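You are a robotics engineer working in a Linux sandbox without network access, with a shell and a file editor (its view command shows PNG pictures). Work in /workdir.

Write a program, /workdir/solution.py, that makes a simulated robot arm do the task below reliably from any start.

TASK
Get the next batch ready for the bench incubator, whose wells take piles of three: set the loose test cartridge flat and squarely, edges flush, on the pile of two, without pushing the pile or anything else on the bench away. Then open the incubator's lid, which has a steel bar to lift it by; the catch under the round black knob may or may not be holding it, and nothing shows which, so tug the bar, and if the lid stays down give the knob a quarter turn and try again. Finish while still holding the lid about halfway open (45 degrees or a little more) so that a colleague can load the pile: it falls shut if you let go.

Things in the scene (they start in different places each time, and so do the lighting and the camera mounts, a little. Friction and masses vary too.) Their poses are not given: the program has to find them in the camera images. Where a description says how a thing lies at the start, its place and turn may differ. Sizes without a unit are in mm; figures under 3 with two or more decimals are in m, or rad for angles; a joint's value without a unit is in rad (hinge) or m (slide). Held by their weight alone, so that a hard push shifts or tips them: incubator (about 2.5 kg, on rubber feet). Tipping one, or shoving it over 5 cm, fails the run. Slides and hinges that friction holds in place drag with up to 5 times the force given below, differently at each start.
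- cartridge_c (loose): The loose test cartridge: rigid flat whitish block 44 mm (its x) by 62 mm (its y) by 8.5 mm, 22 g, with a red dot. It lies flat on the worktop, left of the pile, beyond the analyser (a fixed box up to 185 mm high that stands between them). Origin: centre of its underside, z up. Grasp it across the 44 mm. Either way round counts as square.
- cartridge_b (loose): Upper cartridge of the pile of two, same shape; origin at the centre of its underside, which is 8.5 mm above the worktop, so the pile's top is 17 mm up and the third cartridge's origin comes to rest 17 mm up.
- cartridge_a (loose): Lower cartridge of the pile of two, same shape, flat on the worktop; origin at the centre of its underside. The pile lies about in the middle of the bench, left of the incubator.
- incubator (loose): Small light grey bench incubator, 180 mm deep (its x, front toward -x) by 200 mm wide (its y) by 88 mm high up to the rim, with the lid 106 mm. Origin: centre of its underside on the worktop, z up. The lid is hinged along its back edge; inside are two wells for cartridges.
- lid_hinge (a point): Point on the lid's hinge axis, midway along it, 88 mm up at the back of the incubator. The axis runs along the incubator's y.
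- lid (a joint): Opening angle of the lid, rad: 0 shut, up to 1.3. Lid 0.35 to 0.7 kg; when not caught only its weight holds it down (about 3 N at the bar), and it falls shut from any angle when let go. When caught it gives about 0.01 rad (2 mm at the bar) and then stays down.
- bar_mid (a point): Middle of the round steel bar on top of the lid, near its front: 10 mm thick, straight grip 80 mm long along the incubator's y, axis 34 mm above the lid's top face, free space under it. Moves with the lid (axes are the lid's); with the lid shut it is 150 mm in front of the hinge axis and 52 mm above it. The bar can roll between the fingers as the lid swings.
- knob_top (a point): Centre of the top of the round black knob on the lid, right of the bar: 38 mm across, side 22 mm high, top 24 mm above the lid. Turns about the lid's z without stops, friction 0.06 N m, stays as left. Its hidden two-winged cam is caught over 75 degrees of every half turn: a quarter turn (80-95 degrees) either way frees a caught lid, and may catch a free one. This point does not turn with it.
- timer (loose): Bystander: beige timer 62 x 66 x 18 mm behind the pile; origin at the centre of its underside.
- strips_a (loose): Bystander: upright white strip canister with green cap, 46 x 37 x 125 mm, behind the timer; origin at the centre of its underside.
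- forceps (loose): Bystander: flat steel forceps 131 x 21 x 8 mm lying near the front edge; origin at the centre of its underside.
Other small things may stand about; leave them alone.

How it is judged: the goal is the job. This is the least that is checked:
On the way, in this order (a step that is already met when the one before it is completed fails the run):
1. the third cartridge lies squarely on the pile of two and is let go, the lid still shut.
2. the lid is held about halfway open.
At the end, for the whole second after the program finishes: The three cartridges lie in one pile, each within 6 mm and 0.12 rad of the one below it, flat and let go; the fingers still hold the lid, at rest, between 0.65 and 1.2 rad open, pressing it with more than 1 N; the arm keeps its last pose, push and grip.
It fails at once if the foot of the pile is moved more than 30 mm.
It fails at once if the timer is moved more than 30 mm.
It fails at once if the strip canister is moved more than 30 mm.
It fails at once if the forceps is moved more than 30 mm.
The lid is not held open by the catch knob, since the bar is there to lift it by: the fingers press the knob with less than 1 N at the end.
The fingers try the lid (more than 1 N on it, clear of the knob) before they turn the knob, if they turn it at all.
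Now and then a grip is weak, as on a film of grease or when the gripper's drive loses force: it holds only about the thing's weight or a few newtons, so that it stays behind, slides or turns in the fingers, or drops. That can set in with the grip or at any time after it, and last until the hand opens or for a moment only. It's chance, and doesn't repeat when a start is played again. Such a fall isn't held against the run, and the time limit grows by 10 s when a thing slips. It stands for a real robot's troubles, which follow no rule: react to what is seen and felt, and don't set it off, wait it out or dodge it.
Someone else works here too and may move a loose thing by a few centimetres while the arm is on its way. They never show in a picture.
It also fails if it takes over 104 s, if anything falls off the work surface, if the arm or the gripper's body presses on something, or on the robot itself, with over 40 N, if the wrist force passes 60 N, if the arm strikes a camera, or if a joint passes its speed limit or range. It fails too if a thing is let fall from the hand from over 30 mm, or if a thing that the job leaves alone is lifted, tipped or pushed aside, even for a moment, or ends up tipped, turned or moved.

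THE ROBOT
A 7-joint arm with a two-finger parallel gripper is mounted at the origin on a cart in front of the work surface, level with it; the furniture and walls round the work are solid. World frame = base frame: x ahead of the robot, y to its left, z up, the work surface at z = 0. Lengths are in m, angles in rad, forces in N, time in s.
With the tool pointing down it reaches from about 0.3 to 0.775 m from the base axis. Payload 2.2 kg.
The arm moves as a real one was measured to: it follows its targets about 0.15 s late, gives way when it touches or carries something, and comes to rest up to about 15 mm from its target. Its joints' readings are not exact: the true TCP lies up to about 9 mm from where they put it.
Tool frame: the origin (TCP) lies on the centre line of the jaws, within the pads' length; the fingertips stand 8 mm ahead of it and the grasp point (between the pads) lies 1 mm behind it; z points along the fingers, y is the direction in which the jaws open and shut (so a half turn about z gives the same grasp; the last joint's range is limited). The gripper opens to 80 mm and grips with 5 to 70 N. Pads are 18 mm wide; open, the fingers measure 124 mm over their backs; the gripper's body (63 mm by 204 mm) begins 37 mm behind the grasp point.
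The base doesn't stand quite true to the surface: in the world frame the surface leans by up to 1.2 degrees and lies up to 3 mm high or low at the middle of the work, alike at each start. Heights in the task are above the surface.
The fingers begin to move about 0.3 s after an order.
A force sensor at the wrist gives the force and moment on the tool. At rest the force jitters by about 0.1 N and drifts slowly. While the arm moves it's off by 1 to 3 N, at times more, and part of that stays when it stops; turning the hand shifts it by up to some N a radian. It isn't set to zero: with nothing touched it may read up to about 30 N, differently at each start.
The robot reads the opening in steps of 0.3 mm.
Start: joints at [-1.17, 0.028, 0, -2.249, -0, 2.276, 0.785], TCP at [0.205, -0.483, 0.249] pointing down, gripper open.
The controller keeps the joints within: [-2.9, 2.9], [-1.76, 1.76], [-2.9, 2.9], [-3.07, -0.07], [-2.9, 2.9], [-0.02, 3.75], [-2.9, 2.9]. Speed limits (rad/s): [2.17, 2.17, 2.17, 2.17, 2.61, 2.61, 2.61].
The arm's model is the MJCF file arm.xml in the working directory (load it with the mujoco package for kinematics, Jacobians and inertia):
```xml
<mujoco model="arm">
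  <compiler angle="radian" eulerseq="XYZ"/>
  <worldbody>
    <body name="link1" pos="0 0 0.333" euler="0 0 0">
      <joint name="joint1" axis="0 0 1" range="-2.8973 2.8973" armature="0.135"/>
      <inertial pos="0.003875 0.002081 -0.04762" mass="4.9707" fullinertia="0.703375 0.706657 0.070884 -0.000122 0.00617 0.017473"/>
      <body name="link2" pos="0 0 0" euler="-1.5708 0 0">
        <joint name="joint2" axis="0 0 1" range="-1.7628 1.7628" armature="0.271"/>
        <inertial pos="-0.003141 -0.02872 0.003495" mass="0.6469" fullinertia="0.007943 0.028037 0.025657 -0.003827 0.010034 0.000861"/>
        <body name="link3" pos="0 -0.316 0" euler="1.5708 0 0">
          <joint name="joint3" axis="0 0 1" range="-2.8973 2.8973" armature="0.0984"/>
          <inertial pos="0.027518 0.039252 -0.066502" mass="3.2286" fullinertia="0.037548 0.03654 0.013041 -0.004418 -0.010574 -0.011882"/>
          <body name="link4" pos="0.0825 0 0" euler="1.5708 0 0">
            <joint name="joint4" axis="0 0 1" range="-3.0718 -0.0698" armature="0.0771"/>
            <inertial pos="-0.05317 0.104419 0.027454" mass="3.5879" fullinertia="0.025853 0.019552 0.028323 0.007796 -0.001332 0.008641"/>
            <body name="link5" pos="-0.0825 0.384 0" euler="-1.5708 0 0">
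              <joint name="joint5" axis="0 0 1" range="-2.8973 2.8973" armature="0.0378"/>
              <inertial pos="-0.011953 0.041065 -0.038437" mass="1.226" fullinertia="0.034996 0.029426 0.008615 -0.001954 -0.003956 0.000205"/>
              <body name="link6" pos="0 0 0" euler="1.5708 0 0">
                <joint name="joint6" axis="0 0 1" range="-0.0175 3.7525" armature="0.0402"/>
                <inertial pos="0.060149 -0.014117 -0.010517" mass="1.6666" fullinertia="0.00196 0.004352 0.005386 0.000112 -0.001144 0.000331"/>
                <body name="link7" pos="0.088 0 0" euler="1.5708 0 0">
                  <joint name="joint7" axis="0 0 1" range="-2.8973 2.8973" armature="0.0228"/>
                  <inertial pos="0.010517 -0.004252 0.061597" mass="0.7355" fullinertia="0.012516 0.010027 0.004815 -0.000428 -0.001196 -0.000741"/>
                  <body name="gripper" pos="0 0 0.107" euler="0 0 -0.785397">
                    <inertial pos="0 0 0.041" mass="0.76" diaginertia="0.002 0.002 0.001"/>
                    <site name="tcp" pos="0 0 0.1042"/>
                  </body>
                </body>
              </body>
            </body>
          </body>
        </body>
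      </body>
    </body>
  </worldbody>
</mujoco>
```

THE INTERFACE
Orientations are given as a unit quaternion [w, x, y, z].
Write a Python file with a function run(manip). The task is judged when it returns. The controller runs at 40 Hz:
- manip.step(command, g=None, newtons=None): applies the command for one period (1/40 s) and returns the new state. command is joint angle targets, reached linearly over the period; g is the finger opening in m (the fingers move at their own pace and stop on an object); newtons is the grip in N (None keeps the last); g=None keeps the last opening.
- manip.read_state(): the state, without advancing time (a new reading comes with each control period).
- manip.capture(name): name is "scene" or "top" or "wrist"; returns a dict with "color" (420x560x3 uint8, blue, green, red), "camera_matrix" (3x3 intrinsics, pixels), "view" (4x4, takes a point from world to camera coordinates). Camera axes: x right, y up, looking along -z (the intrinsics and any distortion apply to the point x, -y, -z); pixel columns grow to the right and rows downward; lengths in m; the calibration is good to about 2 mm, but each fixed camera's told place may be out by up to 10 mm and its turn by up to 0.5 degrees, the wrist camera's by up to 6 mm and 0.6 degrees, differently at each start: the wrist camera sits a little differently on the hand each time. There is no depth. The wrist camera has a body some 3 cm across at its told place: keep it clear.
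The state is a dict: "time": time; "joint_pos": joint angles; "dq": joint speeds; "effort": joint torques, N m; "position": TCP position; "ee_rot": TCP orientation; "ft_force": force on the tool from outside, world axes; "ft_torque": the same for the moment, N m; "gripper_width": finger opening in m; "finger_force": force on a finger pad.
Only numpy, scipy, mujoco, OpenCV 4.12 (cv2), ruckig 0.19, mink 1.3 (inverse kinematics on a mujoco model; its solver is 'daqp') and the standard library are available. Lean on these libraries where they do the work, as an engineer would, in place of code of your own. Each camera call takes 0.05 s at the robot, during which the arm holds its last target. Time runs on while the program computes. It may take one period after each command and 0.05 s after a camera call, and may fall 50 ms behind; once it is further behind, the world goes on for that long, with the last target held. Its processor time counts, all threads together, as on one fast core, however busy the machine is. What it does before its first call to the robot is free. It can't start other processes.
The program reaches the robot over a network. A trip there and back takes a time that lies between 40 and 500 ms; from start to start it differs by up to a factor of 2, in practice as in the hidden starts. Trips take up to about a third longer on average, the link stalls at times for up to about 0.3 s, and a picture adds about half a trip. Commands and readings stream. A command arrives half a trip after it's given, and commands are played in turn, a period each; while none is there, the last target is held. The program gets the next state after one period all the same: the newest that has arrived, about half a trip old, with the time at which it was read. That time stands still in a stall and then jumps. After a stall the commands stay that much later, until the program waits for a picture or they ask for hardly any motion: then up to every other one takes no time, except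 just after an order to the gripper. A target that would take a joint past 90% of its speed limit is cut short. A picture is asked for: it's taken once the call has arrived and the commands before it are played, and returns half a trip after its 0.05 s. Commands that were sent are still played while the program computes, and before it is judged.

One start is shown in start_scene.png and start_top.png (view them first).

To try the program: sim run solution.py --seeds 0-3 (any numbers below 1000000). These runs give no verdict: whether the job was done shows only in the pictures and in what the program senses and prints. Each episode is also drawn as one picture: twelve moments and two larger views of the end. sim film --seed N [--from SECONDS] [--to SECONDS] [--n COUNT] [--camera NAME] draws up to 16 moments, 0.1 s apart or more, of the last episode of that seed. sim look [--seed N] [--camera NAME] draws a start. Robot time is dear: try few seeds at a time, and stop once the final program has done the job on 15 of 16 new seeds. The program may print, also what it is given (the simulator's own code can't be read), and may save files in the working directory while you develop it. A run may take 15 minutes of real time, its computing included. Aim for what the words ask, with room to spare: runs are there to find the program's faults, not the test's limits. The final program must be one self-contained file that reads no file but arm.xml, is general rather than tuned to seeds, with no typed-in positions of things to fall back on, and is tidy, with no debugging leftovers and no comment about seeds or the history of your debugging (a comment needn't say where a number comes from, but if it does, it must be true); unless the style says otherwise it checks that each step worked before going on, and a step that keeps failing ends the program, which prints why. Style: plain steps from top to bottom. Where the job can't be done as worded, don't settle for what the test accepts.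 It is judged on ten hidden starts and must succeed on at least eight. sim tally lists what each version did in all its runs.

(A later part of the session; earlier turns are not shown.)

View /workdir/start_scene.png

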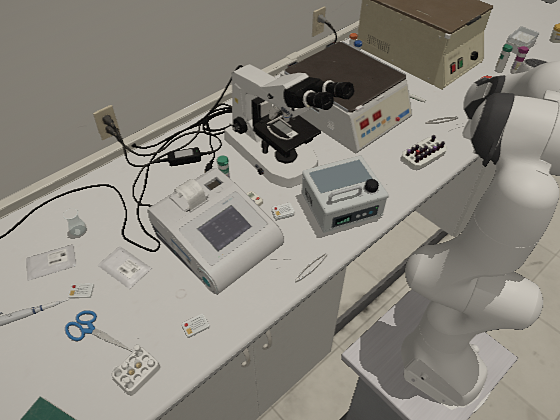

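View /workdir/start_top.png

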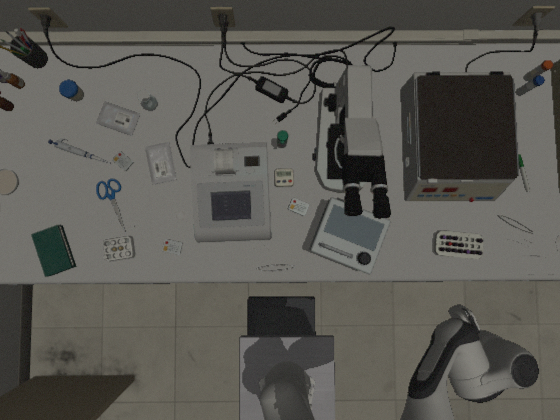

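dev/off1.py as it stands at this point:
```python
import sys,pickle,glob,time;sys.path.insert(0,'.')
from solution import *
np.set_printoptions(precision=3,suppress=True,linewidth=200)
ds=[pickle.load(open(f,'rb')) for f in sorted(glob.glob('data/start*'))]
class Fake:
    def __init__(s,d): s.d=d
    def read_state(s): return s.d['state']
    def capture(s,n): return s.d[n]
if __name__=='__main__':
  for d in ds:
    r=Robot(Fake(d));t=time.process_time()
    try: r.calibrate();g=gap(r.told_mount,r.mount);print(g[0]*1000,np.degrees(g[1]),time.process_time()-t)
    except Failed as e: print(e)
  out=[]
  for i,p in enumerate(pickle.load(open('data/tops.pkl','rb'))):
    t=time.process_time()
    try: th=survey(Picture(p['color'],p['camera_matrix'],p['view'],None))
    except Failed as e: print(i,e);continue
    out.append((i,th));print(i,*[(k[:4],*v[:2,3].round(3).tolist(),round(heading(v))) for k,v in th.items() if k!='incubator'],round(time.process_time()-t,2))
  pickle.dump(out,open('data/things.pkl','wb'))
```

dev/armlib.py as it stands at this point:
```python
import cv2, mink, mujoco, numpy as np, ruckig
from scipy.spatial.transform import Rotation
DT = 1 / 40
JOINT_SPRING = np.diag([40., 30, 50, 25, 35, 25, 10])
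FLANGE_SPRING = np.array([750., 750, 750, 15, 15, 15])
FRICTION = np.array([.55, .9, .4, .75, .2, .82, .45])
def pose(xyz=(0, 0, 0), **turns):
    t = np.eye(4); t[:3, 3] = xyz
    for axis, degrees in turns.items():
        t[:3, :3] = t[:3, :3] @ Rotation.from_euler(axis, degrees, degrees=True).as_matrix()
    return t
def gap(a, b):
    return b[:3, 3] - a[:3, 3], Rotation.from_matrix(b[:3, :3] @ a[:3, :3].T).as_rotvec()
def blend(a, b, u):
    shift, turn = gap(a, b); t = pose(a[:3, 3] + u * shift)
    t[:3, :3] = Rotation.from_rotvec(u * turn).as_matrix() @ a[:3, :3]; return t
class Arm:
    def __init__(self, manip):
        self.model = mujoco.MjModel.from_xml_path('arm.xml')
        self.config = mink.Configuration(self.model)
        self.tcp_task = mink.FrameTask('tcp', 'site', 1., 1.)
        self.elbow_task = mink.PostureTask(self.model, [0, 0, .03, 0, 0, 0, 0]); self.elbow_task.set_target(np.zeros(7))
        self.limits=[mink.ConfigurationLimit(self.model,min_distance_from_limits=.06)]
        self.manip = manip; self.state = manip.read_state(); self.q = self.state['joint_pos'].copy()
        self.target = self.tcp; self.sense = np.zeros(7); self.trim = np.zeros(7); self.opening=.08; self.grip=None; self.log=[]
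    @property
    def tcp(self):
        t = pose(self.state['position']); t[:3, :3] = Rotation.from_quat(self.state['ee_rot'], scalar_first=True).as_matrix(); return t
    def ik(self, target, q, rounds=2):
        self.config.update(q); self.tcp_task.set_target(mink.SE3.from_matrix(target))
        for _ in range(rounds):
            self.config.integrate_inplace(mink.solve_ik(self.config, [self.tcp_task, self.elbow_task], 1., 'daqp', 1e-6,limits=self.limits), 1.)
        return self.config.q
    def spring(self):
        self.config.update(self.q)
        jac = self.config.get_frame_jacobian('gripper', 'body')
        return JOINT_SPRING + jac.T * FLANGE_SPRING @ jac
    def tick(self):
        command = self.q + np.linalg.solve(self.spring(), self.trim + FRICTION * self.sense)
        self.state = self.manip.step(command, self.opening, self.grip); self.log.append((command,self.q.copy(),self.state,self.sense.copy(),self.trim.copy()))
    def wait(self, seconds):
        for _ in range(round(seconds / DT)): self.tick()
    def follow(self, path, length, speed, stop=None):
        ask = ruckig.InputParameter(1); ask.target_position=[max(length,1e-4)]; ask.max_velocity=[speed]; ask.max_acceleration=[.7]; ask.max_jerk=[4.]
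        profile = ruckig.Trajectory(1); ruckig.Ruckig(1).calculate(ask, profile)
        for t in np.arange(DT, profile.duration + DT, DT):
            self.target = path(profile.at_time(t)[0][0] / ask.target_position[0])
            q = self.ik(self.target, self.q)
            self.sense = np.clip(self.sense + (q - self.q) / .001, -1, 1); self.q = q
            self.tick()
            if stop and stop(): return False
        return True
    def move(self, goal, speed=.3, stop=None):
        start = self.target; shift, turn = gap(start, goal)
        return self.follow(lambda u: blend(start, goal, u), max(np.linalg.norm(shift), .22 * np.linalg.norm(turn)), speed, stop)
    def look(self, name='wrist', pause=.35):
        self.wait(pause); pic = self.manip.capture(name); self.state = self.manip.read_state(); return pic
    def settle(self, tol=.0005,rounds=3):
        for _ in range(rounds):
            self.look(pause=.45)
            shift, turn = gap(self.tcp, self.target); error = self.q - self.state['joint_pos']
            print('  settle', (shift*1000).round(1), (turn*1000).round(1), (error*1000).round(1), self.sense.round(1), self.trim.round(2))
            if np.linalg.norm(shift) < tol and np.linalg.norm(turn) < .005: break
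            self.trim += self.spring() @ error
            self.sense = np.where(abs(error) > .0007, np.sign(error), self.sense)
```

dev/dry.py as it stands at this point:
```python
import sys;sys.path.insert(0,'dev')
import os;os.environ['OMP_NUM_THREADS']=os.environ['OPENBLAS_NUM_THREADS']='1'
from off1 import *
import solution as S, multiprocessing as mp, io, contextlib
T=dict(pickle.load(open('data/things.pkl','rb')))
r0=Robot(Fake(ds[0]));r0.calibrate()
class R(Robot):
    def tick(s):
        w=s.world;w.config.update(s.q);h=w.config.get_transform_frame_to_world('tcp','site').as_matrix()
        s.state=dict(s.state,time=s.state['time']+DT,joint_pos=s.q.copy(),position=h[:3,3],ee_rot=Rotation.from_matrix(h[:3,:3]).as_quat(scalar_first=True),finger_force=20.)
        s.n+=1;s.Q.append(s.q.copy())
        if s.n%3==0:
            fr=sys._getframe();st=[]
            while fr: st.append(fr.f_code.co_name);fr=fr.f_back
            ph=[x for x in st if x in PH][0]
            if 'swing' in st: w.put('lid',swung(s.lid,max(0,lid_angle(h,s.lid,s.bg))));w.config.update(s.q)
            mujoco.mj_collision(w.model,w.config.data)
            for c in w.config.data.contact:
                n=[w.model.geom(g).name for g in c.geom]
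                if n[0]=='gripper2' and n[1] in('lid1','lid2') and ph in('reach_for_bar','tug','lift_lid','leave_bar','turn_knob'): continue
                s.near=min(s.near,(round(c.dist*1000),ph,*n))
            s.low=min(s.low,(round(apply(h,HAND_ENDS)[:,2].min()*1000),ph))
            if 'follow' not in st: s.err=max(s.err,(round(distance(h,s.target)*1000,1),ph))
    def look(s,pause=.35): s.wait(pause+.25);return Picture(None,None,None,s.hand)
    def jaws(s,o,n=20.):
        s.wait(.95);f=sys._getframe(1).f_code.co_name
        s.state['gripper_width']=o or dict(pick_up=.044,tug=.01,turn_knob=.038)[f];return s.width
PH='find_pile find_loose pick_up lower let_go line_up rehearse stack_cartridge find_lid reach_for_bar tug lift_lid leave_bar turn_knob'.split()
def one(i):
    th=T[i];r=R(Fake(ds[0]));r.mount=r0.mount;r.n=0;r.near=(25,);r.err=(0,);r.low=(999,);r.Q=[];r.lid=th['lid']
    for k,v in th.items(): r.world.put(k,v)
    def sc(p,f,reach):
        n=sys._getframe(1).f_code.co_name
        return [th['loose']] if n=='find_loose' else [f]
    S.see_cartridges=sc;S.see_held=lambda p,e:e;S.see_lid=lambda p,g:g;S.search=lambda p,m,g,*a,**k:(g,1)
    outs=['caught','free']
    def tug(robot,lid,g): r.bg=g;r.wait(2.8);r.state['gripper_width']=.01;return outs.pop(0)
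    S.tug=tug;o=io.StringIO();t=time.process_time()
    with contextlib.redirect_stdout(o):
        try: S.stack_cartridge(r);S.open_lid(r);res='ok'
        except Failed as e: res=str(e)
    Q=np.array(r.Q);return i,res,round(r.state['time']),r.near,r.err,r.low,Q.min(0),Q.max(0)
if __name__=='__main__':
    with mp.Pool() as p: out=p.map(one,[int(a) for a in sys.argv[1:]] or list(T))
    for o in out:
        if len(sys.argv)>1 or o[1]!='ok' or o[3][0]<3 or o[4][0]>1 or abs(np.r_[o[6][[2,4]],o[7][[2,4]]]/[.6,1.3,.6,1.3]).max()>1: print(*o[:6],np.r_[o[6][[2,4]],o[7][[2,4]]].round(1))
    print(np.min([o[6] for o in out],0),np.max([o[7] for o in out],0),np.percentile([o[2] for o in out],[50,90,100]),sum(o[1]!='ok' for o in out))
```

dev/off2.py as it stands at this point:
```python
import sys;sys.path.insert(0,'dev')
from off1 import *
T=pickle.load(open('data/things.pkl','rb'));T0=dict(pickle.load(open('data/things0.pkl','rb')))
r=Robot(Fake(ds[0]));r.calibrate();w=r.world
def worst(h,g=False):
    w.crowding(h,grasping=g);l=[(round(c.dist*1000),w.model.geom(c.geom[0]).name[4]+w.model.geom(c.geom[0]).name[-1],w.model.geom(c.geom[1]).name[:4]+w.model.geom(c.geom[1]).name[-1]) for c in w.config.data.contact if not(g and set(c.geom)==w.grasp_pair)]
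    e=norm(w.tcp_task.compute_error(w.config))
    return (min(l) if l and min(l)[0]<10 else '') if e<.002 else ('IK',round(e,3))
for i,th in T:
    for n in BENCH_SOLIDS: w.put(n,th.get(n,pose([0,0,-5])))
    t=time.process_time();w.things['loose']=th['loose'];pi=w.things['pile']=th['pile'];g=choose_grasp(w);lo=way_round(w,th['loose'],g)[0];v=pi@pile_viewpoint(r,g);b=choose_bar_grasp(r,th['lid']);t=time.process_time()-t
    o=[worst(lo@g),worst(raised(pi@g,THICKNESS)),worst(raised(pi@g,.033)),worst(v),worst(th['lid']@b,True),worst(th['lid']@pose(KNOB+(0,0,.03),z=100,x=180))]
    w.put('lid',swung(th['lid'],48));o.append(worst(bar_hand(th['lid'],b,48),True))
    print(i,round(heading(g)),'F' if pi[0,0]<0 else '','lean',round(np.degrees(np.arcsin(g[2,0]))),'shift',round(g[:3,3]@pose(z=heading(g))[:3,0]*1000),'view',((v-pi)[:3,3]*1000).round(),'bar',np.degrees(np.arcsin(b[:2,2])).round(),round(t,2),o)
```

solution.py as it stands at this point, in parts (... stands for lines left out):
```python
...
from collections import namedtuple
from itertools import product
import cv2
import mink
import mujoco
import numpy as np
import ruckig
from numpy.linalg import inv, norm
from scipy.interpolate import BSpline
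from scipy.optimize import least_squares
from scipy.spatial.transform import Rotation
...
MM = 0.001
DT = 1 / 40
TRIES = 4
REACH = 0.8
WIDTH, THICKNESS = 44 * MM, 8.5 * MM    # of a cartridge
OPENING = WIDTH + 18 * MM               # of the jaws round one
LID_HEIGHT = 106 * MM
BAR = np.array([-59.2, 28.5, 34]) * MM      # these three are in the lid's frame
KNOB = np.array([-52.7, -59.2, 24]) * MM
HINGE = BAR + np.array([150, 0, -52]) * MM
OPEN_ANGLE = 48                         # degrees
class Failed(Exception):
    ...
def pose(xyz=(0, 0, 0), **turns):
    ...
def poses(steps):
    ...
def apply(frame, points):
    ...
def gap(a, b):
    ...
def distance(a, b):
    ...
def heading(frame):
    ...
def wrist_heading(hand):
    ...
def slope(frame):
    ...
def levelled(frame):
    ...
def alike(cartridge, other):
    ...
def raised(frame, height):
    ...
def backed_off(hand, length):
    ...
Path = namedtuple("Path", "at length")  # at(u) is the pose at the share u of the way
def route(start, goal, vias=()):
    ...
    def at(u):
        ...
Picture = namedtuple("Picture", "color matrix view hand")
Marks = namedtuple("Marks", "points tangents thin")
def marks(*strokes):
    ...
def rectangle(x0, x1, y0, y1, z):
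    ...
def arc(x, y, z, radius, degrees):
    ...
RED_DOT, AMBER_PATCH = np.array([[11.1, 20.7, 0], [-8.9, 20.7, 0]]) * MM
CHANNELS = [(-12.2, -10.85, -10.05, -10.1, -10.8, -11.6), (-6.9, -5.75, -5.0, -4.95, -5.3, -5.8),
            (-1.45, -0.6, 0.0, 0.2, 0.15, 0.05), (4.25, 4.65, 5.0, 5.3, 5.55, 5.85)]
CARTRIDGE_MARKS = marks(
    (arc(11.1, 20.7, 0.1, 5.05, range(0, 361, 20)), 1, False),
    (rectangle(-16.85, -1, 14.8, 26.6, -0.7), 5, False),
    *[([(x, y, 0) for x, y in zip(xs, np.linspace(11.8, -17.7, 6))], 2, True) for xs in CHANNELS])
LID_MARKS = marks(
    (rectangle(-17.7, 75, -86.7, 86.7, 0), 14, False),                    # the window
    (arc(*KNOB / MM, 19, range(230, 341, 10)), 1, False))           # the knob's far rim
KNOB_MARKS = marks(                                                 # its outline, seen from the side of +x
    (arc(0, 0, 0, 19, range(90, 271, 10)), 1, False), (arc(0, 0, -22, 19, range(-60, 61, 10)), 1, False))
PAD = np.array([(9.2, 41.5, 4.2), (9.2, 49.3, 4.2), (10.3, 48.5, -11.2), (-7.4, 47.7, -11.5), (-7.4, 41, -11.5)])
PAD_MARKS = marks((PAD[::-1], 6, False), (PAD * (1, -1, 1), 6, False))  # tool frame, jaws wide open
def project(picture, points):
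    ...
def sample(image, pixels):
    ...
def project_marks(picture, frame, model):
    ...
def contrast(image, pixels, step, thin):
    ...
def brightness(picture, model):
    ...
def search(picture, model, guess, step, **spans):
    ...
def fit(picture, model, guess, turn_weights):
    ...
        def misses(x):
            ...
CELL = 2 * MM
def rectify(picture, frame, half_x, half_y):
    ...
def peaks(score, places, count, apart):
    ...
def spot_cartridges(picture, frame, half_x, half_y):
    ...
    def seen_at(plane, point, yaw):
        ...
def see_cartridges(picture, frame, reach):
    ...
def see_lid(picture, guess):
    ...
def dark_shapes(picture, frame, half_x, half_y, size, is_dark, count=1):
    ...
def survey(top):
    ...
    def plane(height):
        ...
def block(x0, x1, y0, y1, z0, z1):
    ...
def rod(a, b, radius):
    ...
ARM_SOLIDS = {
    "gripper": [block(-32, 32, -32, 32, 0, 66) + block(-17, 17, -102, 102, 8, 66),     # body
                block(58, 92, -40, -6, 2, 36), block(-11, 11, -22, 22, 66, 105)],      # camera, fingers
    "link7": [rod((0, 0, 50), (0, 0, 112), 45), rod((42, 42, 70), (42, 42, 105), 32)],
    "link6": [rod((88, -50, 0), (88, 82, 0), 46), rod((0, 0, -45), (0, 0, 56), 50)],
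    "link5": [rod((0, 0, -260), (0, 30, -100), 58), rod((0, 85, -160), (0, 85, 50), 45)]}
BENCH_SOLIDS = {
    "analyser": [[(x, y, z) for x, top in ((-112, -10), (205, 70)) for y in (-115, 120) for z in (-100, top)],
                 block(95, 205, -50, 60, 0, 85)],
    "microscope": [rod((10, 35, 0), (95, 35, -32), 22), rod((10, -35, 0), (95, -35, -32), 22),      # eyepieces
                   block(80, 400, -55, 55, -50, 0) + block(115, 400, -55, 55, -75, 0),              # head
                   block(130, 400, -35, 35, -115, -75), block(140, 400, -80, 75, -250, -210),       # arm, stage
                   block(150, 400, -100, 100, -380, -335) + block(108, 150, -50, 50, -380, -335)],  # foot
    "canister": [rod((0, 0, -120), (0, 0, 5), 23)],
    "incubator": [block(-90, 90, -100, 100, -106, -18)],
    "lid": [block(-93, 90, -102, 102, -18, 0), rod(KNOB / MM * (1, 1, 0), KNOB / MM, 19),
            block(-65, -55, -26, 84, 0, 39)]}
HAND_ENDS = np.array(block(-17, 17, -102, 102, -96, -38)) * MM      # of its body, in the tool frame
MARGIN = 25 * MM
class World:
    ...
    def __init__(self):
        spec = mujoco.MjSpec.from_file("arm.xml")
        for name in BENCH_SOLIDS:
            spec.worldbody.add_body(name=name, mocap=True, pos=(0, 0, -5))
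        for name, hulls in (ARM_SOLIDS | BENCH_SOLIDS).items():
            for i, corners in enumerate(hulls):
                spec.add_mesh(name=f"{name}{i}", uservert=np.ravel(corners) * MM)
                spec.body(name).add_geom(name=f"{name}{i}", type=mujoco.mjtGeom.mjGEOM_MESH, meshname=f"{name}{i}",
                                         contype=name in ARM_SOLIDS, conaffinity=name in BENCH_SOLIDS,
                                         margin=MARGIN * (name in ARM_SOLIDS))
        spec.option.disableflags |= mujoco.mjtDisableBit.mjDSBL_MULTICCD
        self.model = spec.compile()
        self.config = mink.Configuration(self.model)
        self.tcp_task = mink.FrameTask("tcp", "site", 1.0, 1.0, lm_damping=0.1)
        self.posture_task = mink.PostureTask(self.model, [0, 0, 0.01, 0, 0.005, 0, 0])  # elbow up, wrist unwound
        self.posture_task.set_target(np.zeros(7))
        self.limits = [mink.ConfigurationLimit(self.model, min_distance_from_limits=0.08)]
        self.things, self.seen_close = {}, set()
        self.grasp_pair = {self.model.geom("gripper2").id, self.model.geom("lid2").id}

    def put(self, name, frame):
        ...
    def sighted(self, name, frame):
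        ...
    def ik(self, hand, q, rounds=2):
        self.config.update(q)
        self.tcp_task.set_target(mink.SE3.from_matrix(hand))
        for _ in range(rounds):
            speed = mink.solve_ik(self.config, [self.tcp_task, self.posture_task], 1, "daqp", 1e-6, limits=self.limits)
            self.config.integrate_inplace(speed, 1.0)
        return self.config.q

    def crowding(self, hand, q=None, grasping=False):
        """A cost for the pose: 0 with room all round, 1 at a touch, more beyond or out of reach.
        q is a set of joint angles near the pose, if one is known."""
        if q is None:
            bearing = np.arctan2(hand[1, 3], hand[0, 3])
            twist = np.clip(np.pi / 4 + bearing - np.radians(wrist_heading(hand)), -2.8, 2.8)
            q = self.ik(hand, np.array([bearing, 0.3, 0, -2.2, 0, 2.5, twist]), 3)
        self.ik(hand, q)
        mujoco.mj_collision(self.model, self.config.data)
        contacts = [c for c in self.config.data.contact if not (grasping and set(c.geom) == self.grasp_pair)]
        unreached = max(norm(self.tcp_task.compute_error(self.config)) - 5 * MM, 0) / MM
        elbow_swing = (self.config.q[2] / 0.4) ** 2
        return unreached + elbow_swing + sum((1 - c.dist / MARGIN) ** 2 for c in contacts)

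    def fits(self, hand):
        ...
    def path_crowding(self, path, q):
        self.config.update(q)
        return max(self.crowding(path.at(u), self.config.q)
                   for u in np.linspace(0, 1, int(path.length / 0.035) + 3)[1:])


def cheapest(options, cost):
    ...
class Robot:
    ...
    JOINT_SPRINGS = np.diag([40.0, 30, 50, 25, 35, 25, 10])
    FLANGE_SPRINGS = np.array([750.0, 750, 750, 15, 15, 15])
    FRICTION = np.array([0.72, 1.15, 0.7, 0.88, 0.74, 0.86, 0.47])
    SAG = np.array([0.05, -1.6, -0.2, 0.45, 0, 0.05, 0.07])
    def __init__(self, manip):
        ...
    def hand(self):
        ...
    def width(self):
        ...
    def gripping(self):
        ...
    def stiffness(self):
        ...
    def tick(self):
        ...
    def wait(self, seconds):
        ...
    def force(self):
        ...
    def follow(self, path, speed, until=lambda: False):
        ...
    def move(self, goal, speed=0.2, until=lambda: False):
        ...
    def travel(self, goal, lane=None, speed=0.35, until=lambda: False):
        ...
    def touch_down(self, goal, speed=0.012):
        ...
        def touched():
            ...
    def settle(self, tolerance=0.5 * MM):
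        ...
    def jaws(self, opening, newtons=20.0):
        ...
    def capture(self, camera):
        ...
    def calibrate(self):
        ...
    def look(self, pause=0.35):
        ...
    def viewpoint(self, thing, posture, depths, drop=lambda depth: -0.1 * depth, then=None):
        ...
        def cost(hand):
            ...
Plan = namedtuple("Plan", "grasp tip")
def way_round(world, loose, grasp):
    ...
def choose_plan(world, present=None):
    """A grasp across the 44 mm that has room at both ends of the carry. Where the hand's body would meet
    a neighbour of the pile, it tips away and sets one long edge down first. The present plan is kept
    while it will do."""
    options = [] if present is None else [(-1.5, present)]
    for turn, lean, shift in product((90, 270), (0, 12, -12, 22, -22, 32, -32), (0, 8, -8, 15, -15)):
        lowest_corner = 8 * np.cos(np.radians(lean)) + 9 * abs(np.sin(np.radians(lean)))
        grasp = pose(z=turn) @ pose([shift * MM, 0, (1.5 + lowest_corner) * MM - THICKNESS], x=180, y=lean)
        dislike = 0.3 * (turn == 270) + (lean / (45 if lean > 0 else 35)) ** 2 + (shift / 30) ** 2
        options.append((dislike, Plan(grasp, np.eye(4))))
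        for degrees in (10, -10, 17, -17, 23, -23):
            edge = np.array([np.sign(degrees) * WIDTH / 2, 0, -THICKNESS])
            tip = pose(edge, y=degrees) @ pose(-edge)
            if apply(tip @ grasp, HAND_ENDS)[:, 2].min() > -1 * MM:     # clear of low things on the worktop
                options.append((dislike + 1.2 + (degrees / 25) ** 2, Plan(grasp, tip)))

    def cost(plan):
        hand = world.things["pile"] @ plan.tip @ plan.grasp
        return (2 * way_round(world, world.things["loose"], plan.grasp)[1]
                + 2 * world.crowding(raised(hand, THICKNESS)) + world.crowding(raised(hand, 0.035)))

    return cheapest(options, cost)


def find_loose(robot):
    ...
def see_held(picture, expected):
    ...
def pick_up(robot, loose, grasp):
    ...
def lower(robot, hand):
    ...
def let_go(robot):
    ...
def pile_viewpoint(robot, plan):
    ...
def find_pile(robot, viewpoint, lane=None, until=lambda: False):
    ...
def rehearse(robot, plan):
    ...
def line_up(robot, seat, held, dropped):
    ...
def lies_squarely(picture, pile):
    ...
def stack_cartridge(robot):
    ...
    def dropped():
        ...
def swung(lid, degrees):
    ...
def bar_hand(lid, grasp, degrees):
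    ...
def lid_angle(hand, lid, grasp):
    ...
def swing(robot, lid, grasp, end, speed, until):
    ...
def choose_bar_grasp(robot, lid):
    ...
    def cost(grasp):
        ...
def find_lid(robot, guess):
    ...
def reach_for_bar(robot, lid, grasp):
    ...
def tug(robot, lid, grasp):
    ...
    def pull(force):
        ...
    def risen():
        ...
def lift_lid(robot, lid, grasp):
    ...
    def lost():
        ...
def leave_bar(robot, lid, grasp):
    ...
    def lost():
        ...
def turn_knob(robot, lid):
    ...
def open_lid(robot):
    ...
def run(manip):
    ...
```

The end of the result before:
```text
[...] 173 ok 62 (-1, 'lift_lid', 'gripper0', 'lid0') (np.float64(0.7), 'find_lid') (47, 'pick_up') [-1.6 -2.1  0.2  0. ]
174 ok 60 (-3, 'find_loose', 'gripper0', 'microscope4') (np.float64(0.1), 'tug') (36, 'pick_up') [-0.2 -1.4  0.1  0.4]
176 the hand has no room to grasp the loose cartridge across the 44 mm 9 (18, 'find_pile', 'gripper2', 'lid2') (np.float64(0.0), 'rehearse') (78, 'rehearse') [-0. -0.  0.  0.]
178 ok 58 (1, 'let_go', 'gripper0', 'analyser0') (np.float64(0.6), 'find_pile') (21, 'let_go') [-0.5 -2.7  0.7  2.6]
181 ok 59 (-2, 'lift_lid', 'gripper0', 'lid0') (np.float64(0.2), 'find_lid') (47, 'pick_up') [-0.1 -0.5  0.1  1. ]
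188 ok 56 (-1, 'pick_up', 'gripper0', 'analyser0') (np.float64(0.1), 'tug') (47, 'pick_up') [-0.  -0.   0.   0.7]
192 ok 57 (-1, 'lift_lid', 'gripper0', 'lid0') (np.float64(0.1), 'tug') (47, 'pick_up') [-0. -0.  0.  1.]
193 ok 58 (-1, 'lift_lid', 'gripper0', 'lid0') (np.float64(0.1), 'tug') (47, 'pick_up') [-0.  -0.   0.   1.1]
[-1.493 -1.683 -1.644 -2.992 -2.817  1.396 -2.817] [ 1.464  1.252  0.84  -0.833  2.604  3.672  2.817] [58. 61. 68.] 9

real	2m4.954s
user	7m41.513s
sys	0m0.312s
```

```bash
cd /workdir && python3 - <<'E'
s=open('solution.py').read()
def rep(a,b,n=1):
    global s
    assert s.count(a)==n,(a,s.count(a));s=s.replace(a,b)
rep('''        self.posture_task = mink.PostureTask(self.model, [0, 0, 0.01, 0, 0.005, 0, 0])  # elbow up, wrist unwound
        self.posture_task.set_target(np.zeros(7))''','''        self.elbow_task = mink.PostureTask(self.model, [0, 0, 0.01, 0, 0, 0, 0])
        self.elbow_task.set_target(np.zeros(7))''')
rep('self.posture_task]','self.elbow_task]')
rep('''        elbow_swing = (self.config.q[2] / 0.4) ** 2
        return unreached + elbow_swing + sum(''','''        _, _, elbow, _, forearm, wrist, _ = self.config.q
        # A wrist that is nearly straight is singular: passing round that posture winds the forearm up.
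        awkward = norm([elbow / 0.4, max(abs(forearm) - 1.4, 0) / 0.6, max(wrist - 2.85, 0) / 0.15]) ** 2
        return unreached + awkward + sum(''')
rep("for degrees in (10, -10, 17, -17, 23, -23):","for degrees in (12, -12, 20, -20, -27):")
rep('''.min() > -1 * MM:     # clear of low things on the worktop''','''.min() > (0 if degrees > 0 else -10 * MM):   # timer, forceps''')
open('solution.py','w').write(s)
E
sed -i 's/round(distance(h,s.target)\*1000,1)/round(float(distance(h,s.target))*1000,1)/; s/o\[3\]\[0\]<3/o[3][0]<-2/; s/\[.6,1.3,.6,1.3\]/[.5,1.7,.5,1.7]/' dev/dry.py; time python3 dev/dry.py
```

```text
17 ok 59 (-8, 'find_loose', 'gripper0', 'microscope4') (0.0, 'turn_knob') (18, 'let_go') [-0.  -1.6  0.   0.6]
24 ok 59 (-7, 'lift_lid', 'gripper1', 'microscope1') (0.0, 'turn_knob') (47, 'pick_up') [-0.  -0.5  0.   0.8]
38 ok 55 (-3, 'let_go', 'gripper0', 'analyser0') (0.0, 'turn_knob') (18, 'let_go') [-0.  -1.5  0.   0.9]
48 ok 60 (5, 'let_go', 'gripper0', 'analyser0') (1.1, 'lower') (12, 'let_go') [-0.  -0.2  0.   1.6]
58 the hand has no room to grasp the loose cartridge across the 44 mm 9 (1, 'find_pile', 'gripper0', 'lid2') (0.0, 'rehearse') (67, 'rehearse') [-0.  -0.   0.   0.7]
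68 the hand has no room at the pile with a grasp across the 44 mm 5 (25,) (0.0, 'find_pile') (178, 'find_pile') [ 0. -0.  0. -0.]
74 the hand has no room at the pile with a grasp across the 44 mm 5 (25,) (0.0, 'find_pile') (87, 'find_pile') [-0.  -0.1  0.   1.2]
81 ok 61 (-12, 'rehearse', 'link60', 'microscope1') (0.0, 'turn_knob') (41, 'pick_up') [-0.  -0.4  0.   0.8]
93 the hand has no room at the pile with a grasp across the 44 mm 4 (25,) (0.0, 'find_pile') (100, 'find_pile') [-0.  -0.   0.   1.2]
94 ok 62 (-7, 'let_go', 'gripper0', 'analyser0') (0.0, 'turn_knob') (22, 'let_go') [-0.  -0.6  0.   1.5]
103 the hand has no room to grasp the loose cartridge across the 44 mm 9 (24, 'find_pile', 'gripper0', 'lid2') (0.0, 'rehearse') (78, 'rehearse') [-0.  -0.5  0.  -0. ]
109 the hand has no room at the pile with a grasp across the 44 mm 4 (-20, 'find_pile', 'link60', 'microscope0') (0.0, 'find_pile') (62, 'find_pile') [-0.   0.   0.   1.1]
115 ok 57 (-3, 'let_go', 'gripper0', 'analyser0') (0.0, 'turn_knob') (18, 'let_go') [-0.  -0.1  0.   1.4]
120 the hand has no room at the pile with a grasp across the 44 mm 5 (25,) (0.0, 'find_pile') (137, 'find_pile') [-0.  -0.9  0.  -0. ]
121 ok 61 (-4, 'find_loose', 'link60', 'microscope1') (0.0, 'turn_knob') (38, 'let_go') [-0.  -0.2  0.   1.3]
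123 ok 56 (-12, 'let_go', 'gripper0', 'analyser0') (0.0, 'turn_knob') (18, 'let_go') [-0.  -1.6  0.   1. ]
131 ok 61 (-15, 'stack_cartridge', 'gripper0', 'canister0') (0.0, 'turn_knob') (47, 'pick_up') [-0.  -1.1  0.   0.2]
132 the hand has no room at the pile with a grasp across the 44 mm 4 (16, 'find_pile', 'gripper1', 'lid0') (0.0, 'find_pile') (115, 'find_pile') [-0.  -0.   0.   0.9]
160 the hand has no room to grasp the loose cartridge across the 44 mm 9 (19, 'find_loose', 'link60', 'microscope0') (0.0, 'rehearse') (75, 'rehearse') [-0.  -0.1  0.   0.6]
170 the hand has no room to grasp the loose cartridge across the 44 mm 9 (21, 'find_loose', 'link60', 'microscope0') (0.0, 'rehearse') (78, 'rehearse') [-0.  -0.5  0.  -0. ]
174 ok 60 (-3, 'find_loose', 'gripper0', 'microscope4') (0.0, 'turn_knob') (36, 'pick_up') [-0.  -1.2  0.   0.6]
176 the hand has no room to grasp the loose cartridge across the 44 mm 9 (18, 'find_pile', 'gripper2', 'lid2') (0.0, 'rehearse') (78, 'rehearse') [-0. -0.  0.  0.]
178 ok 56 (-4, 'let_go', 'gripper0', 'analyser0') (0.0, 'turn_knob') (45, 'pick_up') [-0.  -0.7  0.   1. ]
189 ok 62 (-8, 'let_go', 'gripper0', 'canister0') (0.0, 'turn_knob') (45, 'pick_up') [-0.  -0.4  0.   0.6]
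[-1.176 -0.483 -0.17  -2.992 -1.575  1.636 -2.817] [ 0.954  1.252  0.072 -0.832  1.578  3.101  2.817] [58. 60. 62.] 11

real	2m6.861s
user	7m37.665s
sys	0m0.392s
```

```bash
cd /workdir && cat > dev/off5.py <<'E'
import sys;sys.path.insert(0,'dev')
from off1 import *
T=dict(pickle.load(open('data/things.pkl','rb')));w=World()
for i in map(int,sys.argv[1:]):
    th=T[i]
    for n in BENCH_SOLIDS: w.put(n,th.get(n,pose([0,0,-5])))
    rows=[]
    for turn,lean,shift,deg in product((90,270),(0,12,-12,22,-22,32,-32),(0,8,-8,15,-15),(0,12,-12,20,-20,-27,-33)):
        lc = 8 * np.cos(np.radians(lean)) + 9 * abs(np.sin(np.radians(lean)))
        g = pose(z=turn) @ pose([shift * MM, 0, (1.5 + lc) * MM - THICKNESS], x=180, y=lean)
        e=np.array([np.sign(deg)*.022,0,-THICKNESS]);tip=pose(e,y=deg)@pose(-e)
        h=raised(th['pile']@tip@g,THICKNESS);c=w.crowding(h);d=min([c.dist for c in w.config.data.contact]+[.025])
        if w.config.q[5]<3 and norm(w.tcp_task.compute_error(w.config))<.005: rows.append((round(d*1000),turn,lean,shift,deg,w.config.q[4:6].round(2).tolist(),round(apply(h,HAND_ENDS)[:,2].min()*1000),round(c,1)))
    print(i,th['pile'][:2,3],heading(th['pile']));[print('  ',r) for r in sorted(rows)[::-1][:7]]
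E
python3 dev/off5.py 74 93 132 123 131 189
```

```text
74 [0.444 0.095] 21.909859317102743
   (7, 90, -32, 15, -27, [-1.92, 2.77], 13, np.float64(3.4))
   (4, 270, -22, -15, -33, [1.97, 2.87], 8, np.float64(4.7))
   (4, 90, -32, 8, -27, [-1.95, 2.8], 13, np.float64(4.1))
   (2, 270, -22, -8, -33, [1.93, 2.85], 8, np.float64(4.4))
   (2, 90, -32, 0, -27, [-1.99, 2.83], 13, np.float64(4.7))
   (1, 270, -22, 0, -33, [1.88, 2.82], 8, np.float64(4.0))
   (1, 90, -32, -8, -27, [-2.03, 2.84], 13, np.float64(5.1))
93 [0.454 0.086] 16.18028136579451
   (8, 90, -32, 15, -33, [-1.94, 2.69], 4, np.float64(3.2))
   (6, 270, -22, 15, -33, [1.98, 2.93], 8, np.float64(6.0))
   (3, 270, -22, 8, -33, [2.02, 2.93], 8, np.float64(6.1))
   (-9, 270, -22, 15, -20, [1.44, 2.85], 28, np.float64(3.5))
   (-9, 90, 22, -15, -20, [1.44, 2.85], 28, np.float64(3.5))
   (-10, 270, -32, 15, -20, [1.36, 2.56], 24, np.float64(3.0))
   (-10, 90, 32, -15, -20, [1.36, 2.56], 24, np.float64(3.0))
132 [0.448 0.083] 13.819718634205486
   (8, 90, -32, 0, -33, [-1.95, 2.67], 4, np.float64(3.0))
   (-3, 270, -32, 15, -20, [1.41, 2.58], 24, np.float64(3.4))
   (-3, 90, 32, -15, -20, [1.41, 2.58], 24, np.float64(1.8))
   (-6, 270, -32, 8, -20, [1.43, 2.59], 24, np.float64(3.1))
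   (-6, 90, 32, -8, -20, [1.43, 2.59], 24, np.float64(2.1))
   (-10, 270, -32, 0, -20, [1.46, 2.59], 24, np.float64(3.0))
   (-10, 90, 32, 0, -20, [1.46, 2.59], 24, np.float64(2.4))
123 [0.44  0.116] 16.18028136579451
   (13, 90, -32, -15, -33, [-1.94, 2.67], 4, np.float64(2.7))
   (-6, 90, -32, 15, -20, [-1.52, 2.61], 24, np.float64(1.8))
   (-17, 270, -32, -8, -20, [1.52, 2.62], 24, np.float64(3.3))
   (-17, 90, 32, 8, -20, [1.52, 2.62], 24, np.float64(3.2))
   (-19, 270, -32, 0, -20, [1.5, 2.61], 24, np.float64(3.4))
   (-19, 90, 32, 0, -20, [1.5, 2.61], 24, np.float64(3.3))
   (-20, 270, -32, 15, -20, [1.46, 2.6], 24, np.float64(4.1))
131 [ 0.658 -0.06 ] 13.819718634205486
   (1, 270, 0, 8, 0, [-0.0, 2.51], 64, np.float64(4.4))
   (1, 90, 0, -8, 0, [-0.0, 2.51], 64, np.float64(4.0))
   (-1, 270, 0, 15, 12, [-0.08, 2.17], 47, np.float64(6.5))
   (-1, 90, 0, -15, 12, [-0.08, 2.17], 47, np.float64(6.1))
   (-2, 90, 0, 0, -20, [0.63, 2.97], 34, np.float64(3.7))
   (-2, 90, 0, -8, -12, [0.21, 2.81], 47, np.float64(3.7))
   (-3, 270, 0, 15, 0, [-0.0, 2.5], 64, np.float64(6.1))
189 [ 0.658 -0.032] 9.999999999999998
   (8, 90, 22, 8, -33, [1.18, 2.83], 8, np.float64(2.4))
   (7, 90, 22, 15, -33, [1.17, 2.85], 8, np.float64(2.0))
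   (4, 90, 22, 0, -33, [1.19, 2.8], 8, np.float64(3.2))
   (1, 270, 22, -15, -12, [-0.56, 2.84], 41, np.float64(2.6))
   (0, 90, 32, 15, -33, [1.32, 2.46], 4, np.float64(3.0))
   (0, 90, 22, -8, -33, [1.21, 2.77], 8, np.float64(4.4))
   (-3, 90, 32, 8, -33, [1.32, 2.44], 4, np.float64(4.3))
```

```bash
cd /workdir && cp solution.py dev/v_sing.py && python3 - <<'E'
s=open('solution.py').read()
def rep(a,b,n=1):
    global s
    assert s.count(a)==n,(a,s.count(a));s=s.replace(a,b)
rep('''        self.elbow_task = mink.PostureTask(self.model, [0, 0, 0.01, 0, 0, 0, 0])
        self.elbow_task.set_target(np.zeros(7))''','''        self.posture_task = mink.PostureTask(self.model, 0)
        self.posture_task.set_target(np.zeros(7))''')
rep('self.elbow_task]','self.posture_task]')
rep('''        for _ in range(rounds):
            speed''','''        for _ in range(rounds):
            # The elbow stays up, except that it takes over from the forearm as the wrist straightens.
            self.posture_task.set_cost([0, 0, 0.01, 0, np.interp(self.config.q[5], (2.65, 3), (0, 0.03)), 0, 0])
            speed''')
rep('''        # A wrist that is nearly straight is singular: passing round that posture winds the forearm up.
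        awkward = norm([elbow / 0.4, max(abs(forearm) - 1.4, 0) / 0.6, max(wrist - 2.85, 0) / 0.15]) ** 2
        return unreached + awkward + sum((1 - c.dist / MARGIN) ** 2 for c in contacts)''','''        awkward = norm([elbow / 0.5, max(abs(forearm) - 1.2, 0) / 0.4, max(wrist - 2.8, 0) / 0.5]) ** 2
        return unreached + awkward + sum((1 - c.dist / MARGIN) ** 2 + max(-c.dist, 0) / (8 * MM) for c in contacts)''')
open('solution.py','w').write(s)
s=open('dev/dry.py').read()
rep("    def jaws(","""    def touch_down(s,goal,speed=.012):
        f=sys._getframe(1).f_code.co_name;s.wait(.15);s.move(raised(goal,.0015) if f=='lower' else goal,speed);s.wait(.35);return f=='lower'
    def jaws(""")
open('dev/dry.py','w').write(s)
E
time python3 dev/dry.py 17 24 36 38 48 74 81 86 87 93 94 105 109 115 121 123 126 131 132 161 173 178 189 164
```

```text
17 ok 58 (-8, 'find_loose', 'gripper0', 'microscope4') (0.0, 'turn_knob') (24, 'let_go') [-0.  -1.2  0.4  0.6]
24 ok 58 (-7, 'lift_lid', 'gripper1', 'microscope1') (0.0, 'turn_knob') (47, 'pick_up') [-0.1 -0.5  0.   0.8]
36 ok 57 (1, 'let_go', 'gripper0', 'canister0') (0.0, 'turn_knob') (47, 'let_go') [-0.  -0.2  0.   0.1]
38 ok 55 (-2, 'lift_lid', 'gripper0', 'lid0') (0.0, 'turn_knob') (24, 'let_go') [-0.2 -1.5  0.3  0.9]
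48 ok 58 (0, 'let_go', 'gripper0', 'analyser0') (0.6, 'find_pile') (17, 'let_go') [-0.1 -0.2  1.4  1.5]
74 ok 56 (-9, 'find_lid', 'gripper2', 'lid2') (0.3, 'stack_cartridge') (34, 'let_go') [-0.3 -0.3  1.4  0.3]
81 ok 59 (-12, 'rehearse', 'link60', 'microscope1') (0.0, 'turn_knob') (41, 'pick_up') [-0.  -0.4  0.1  0.8]
86 ok 56 (6, 'reach_for_bar', 'link60', 'microscope1') (0.0, 'turn_knob') (47, 'pick_up') [-0.1 -1.1  0.  -0. ]
87 ok 57 (-2, 'lift_lid', 'gripper0', 'lid0') (0.0, 'turn_knob') (17, 'let_go') [-0.1 -1.5  0.3  1.1]
93 the hand has no room at the pile with a grasp across the 44 mm 5 (5, 'find_pile', 'gripper0', 'lid2') (1.5, 'find_pile') (74, 'find_pile') [-0.  -0.6  1.3  0. ]
94 ok 62 (-17, 'find_pile', 'gripper2', 'lid2') (0.4, 'rehearse') (24, 'let_go') [-1.  -1.   1.4  1.4]
105 ok 59 (6, 'lift_lid', 'gripper0', 'lid0') (0.0, 'turn_knob') (36, 'let_go') [-0.  -0.8  0.   1.1]
109 the hand has no room at the pile with a grasp across the 44 mm 4 (25,) (0.0, 'find_pile') (207, 'find_pile') [-0.  -0.   0.   0.1]
115 ok 60 (2, 'let_go', 'gripper0', 'analyser0') (16.8, 'find_loose') (24, 'let_go') [-2.  -1.8  1.3  1.6]
121 ok 58 (-11, 'find_loose', 'link60', 'microscope0') (0.0, 'turn_knob') (47, 'let_go') [-0.3 -0.1  0.3  0.2]
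123 ok 55 (0, 'let_go', 'gripper0', 'analyser0') (0.3, 'stack_cartridge') (34, 'let_go') [-0.2 -0.3  0.4  1. ]
126 ok 56 (14, 'lift_lid', 'gripper2', 'lid0') (0.0, 'turn_knob') (41, 'let_go') [-0.1 -1.   0.1  0.2]
131 ok 60 (-8, 'line_up', 'gripper0', 'canister0') (0.0, 'turn_knob') (47, 'let_go') [-0.2 -1.1  0.1  0.2]
132 ok 56 (-3, 'let_go', 'gripper0', 'analyser0') (0.1, 'stack_cartridge') (34, 'let_go') [-0.3 -0.3  0.3  1. ]
161 ok 55 (-2, 'lift_lid', 'gripper0', 'lid0') (0.0, 'turn_knob') (36, 'pick_up') [-0.  -1.1  0.   0.9]
173 ok 59 (-2, 'lift_lid', 'gripper0', 'lid0') (0.0, 'turn_knob') (47, 'pick_up') [-0.  -0.2  0.   0.9]
178 ok 55 (-4, 'let_go', 'gripper0', 'analyser0') (0.1, 'tug') (44, 'let_go') [-0.1 -0.7  0.4  0.6]
189 ok 61 (-1, 'rehearse', 'gripper0', 'canister0') (0.0, 'turn_knob') (32, 'let_go') [-0.3 -0.2  0.3  0.6]
164 ok 60 (-7, 'find_loose', 'gripper0', 'canister0') (0.0, 'turn_knob') (47, 'pick_up') [-0.  -0.3  0.   0.4]
[-1.926 -1.683 -1.968 -2.992 -1.753  1.398 -2.781] [ 2.817  0.978  1.406 -1.424  1.57   3.478  2.817] [57.5 60.  62. ] 2

real	0m41.298s
user	2m9.765s
sys	0m0.238s
```

```bash
cd /workdir && cp dev/v_sing.py solution.py && python3 - <<'E'
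s=open('solution.py').read()
def rep(a,b,n=1):
    global s
    assert s.count(a)==n,(a,s.count(a));s=s.replace(a,b)
rep('sum((1 - c.dist / MARGIN) ** 2 for c in contacts)','sum((1 - c.dist / MARGIN) ** 2 + max(-c.dist, 0) / (5 * MM) for c in contacts)')
rep('path.length / 0.035','path.length / 0.028')
rep('max(wrist - 2.85, 0) / 0.15','max(wrist - 2.85, 0) / 0.2')
open('solution.py','w').write(s)
E
time python3 dev/dry.py
```

```text
17 ok 58 (-9, 'find_loose', 'gripper0', 'microscope4') (0.0, 'turn_knob') (24, 'let_go') [-0.  -1.6  0.   0.6]
24 ok 58 (-7, 'lift_lid', 'gripper1', 'microscope1') (0.0, 'turn_knob') (47, 'pick_up') [-0.  -0.5  0.   0.8]
58 the hand has no room to grasp the loose cartridge across the 44 mm 8 (24, 'find_loose', 'gripper2', 'analyser0') (0.0, 'rehearse') (45, 'rehearse') [-0.  -0.   0.   1.5]
68 ok 61 (-7, 'let_go', 'link70', 'canister0') (0.0, 'turn_knob') (34, 'let_go') [-0.  -0.4  0.   0.8]
74 the hand has no room at the pile with a grasp across the 44 mm 5 (25,) (0.0, 'find_pile') (87, 'find_pile') [-0.  -0.1  0.   1.2]
81 ok 59 (-12, 'rehearse', 'link60', 'microscope1') (0.0, 'turn_knob') (41, 'pick_up') [-0.  -0.4  0.   0.8]
93 the hand has no room at the pile with a grasp across the 44 mm 4 (25,) (0.0, 'find_pile') (100, 'find_pile') [-0.  -0.   0.   1.2]
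103 the hand has no room to grasp the loose cartridge across the 44 mm 9 (24, 'find_pile', 'gripper0', 'lid2') (0.0, 'rehearse') (78, 'rehearse') [-0.  -0.5  0.  -0. ]
109 the hand has no room at the pile with a grasp across the 44 mm 4 (-20, 'find_pile', 'link60', 'microscope0') (0.0, 'find_pile') (62, 'find_pile') [-0.   0.   0.   1.1]
120 ok 61 (-7, 'let_go', 'gripper0', 'canister0') (0.0, 'turn_knob') (34, 'let_go') [-0.  -1.   0.   0.3]
123 ok 54 (-7, 'let_go', 'gripper0', 'analyser0') (0.0, 'turn_knob') (24, 'let_go') [-0.  -1.6  0.   1. ]
131 ok 60 (-5, 'line_up', 'gripper0', 'canister0') (0.0, 'turn_knob') (47, 'pick_up') [-0.  -1.1  0.   0.2]
132 ok 59 (-7, 'let_go', 'gripper0', 'analyser0') (0.0, 'turn_knob') (24, 'let_go') [-0.  -0.4  0.   1.5]
138 ok 60 (-3, 'pick_up', 'gripper0', 'analyser0') (0.0, 'turn_knob') (45, 'pick_up') [-0.  -0.4  0.   0.5]
143 ok 59 (-3, 'find_pile', 'gripper0', 'analyser0') (0.0, 'turn_knob') (45, 'pick_up') [-0.  -1.1  0.1  0.6]
160 ok 59 (-10, 'find_pile', 'gripper0', 'analyser0') (0.0, 'turn_knob') (41, 'pick_up') [-0.  -0.2  0.   1. ]
170 the hand has no room to grasp the loose cartridge across the 44 mm 9 (16, 'find_loose', 'link60', 'microscope0') (0.0, 'rehearse') (78, 'rehearse') [-0.  -0.5  0.  -0. ]
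174 ok 58 (-3, 'find_loose', 'gripper0', 'microscope4') (0.0, 'turn_knob') (36, 'pick_up') [-0.  -1.2  0.   0.6]
176 ok 59 (-6, 'find_pile', 'gripper0', 'analyser0') (0.2, 'pick_up') (45, 'pick_up') [-0.6 -0.6  0.   0.6]
178 ok 55 (-4, 'let_go', 'gripper0', 'analyser0') (0.0, 'turn_knob') (45, 'pick_up') [-0.  -0.7  0.   0.9]
[-1.176 -0.483 -0.647 -2.992 -1.639  1.636 -2.817] [ 1.366  1.252  0.072 -0.832  1.564  3.067  2.817] [57. 59. 61.] 6

real	2m7.167s
user	7m42.762s
sys	0m0.238s
```

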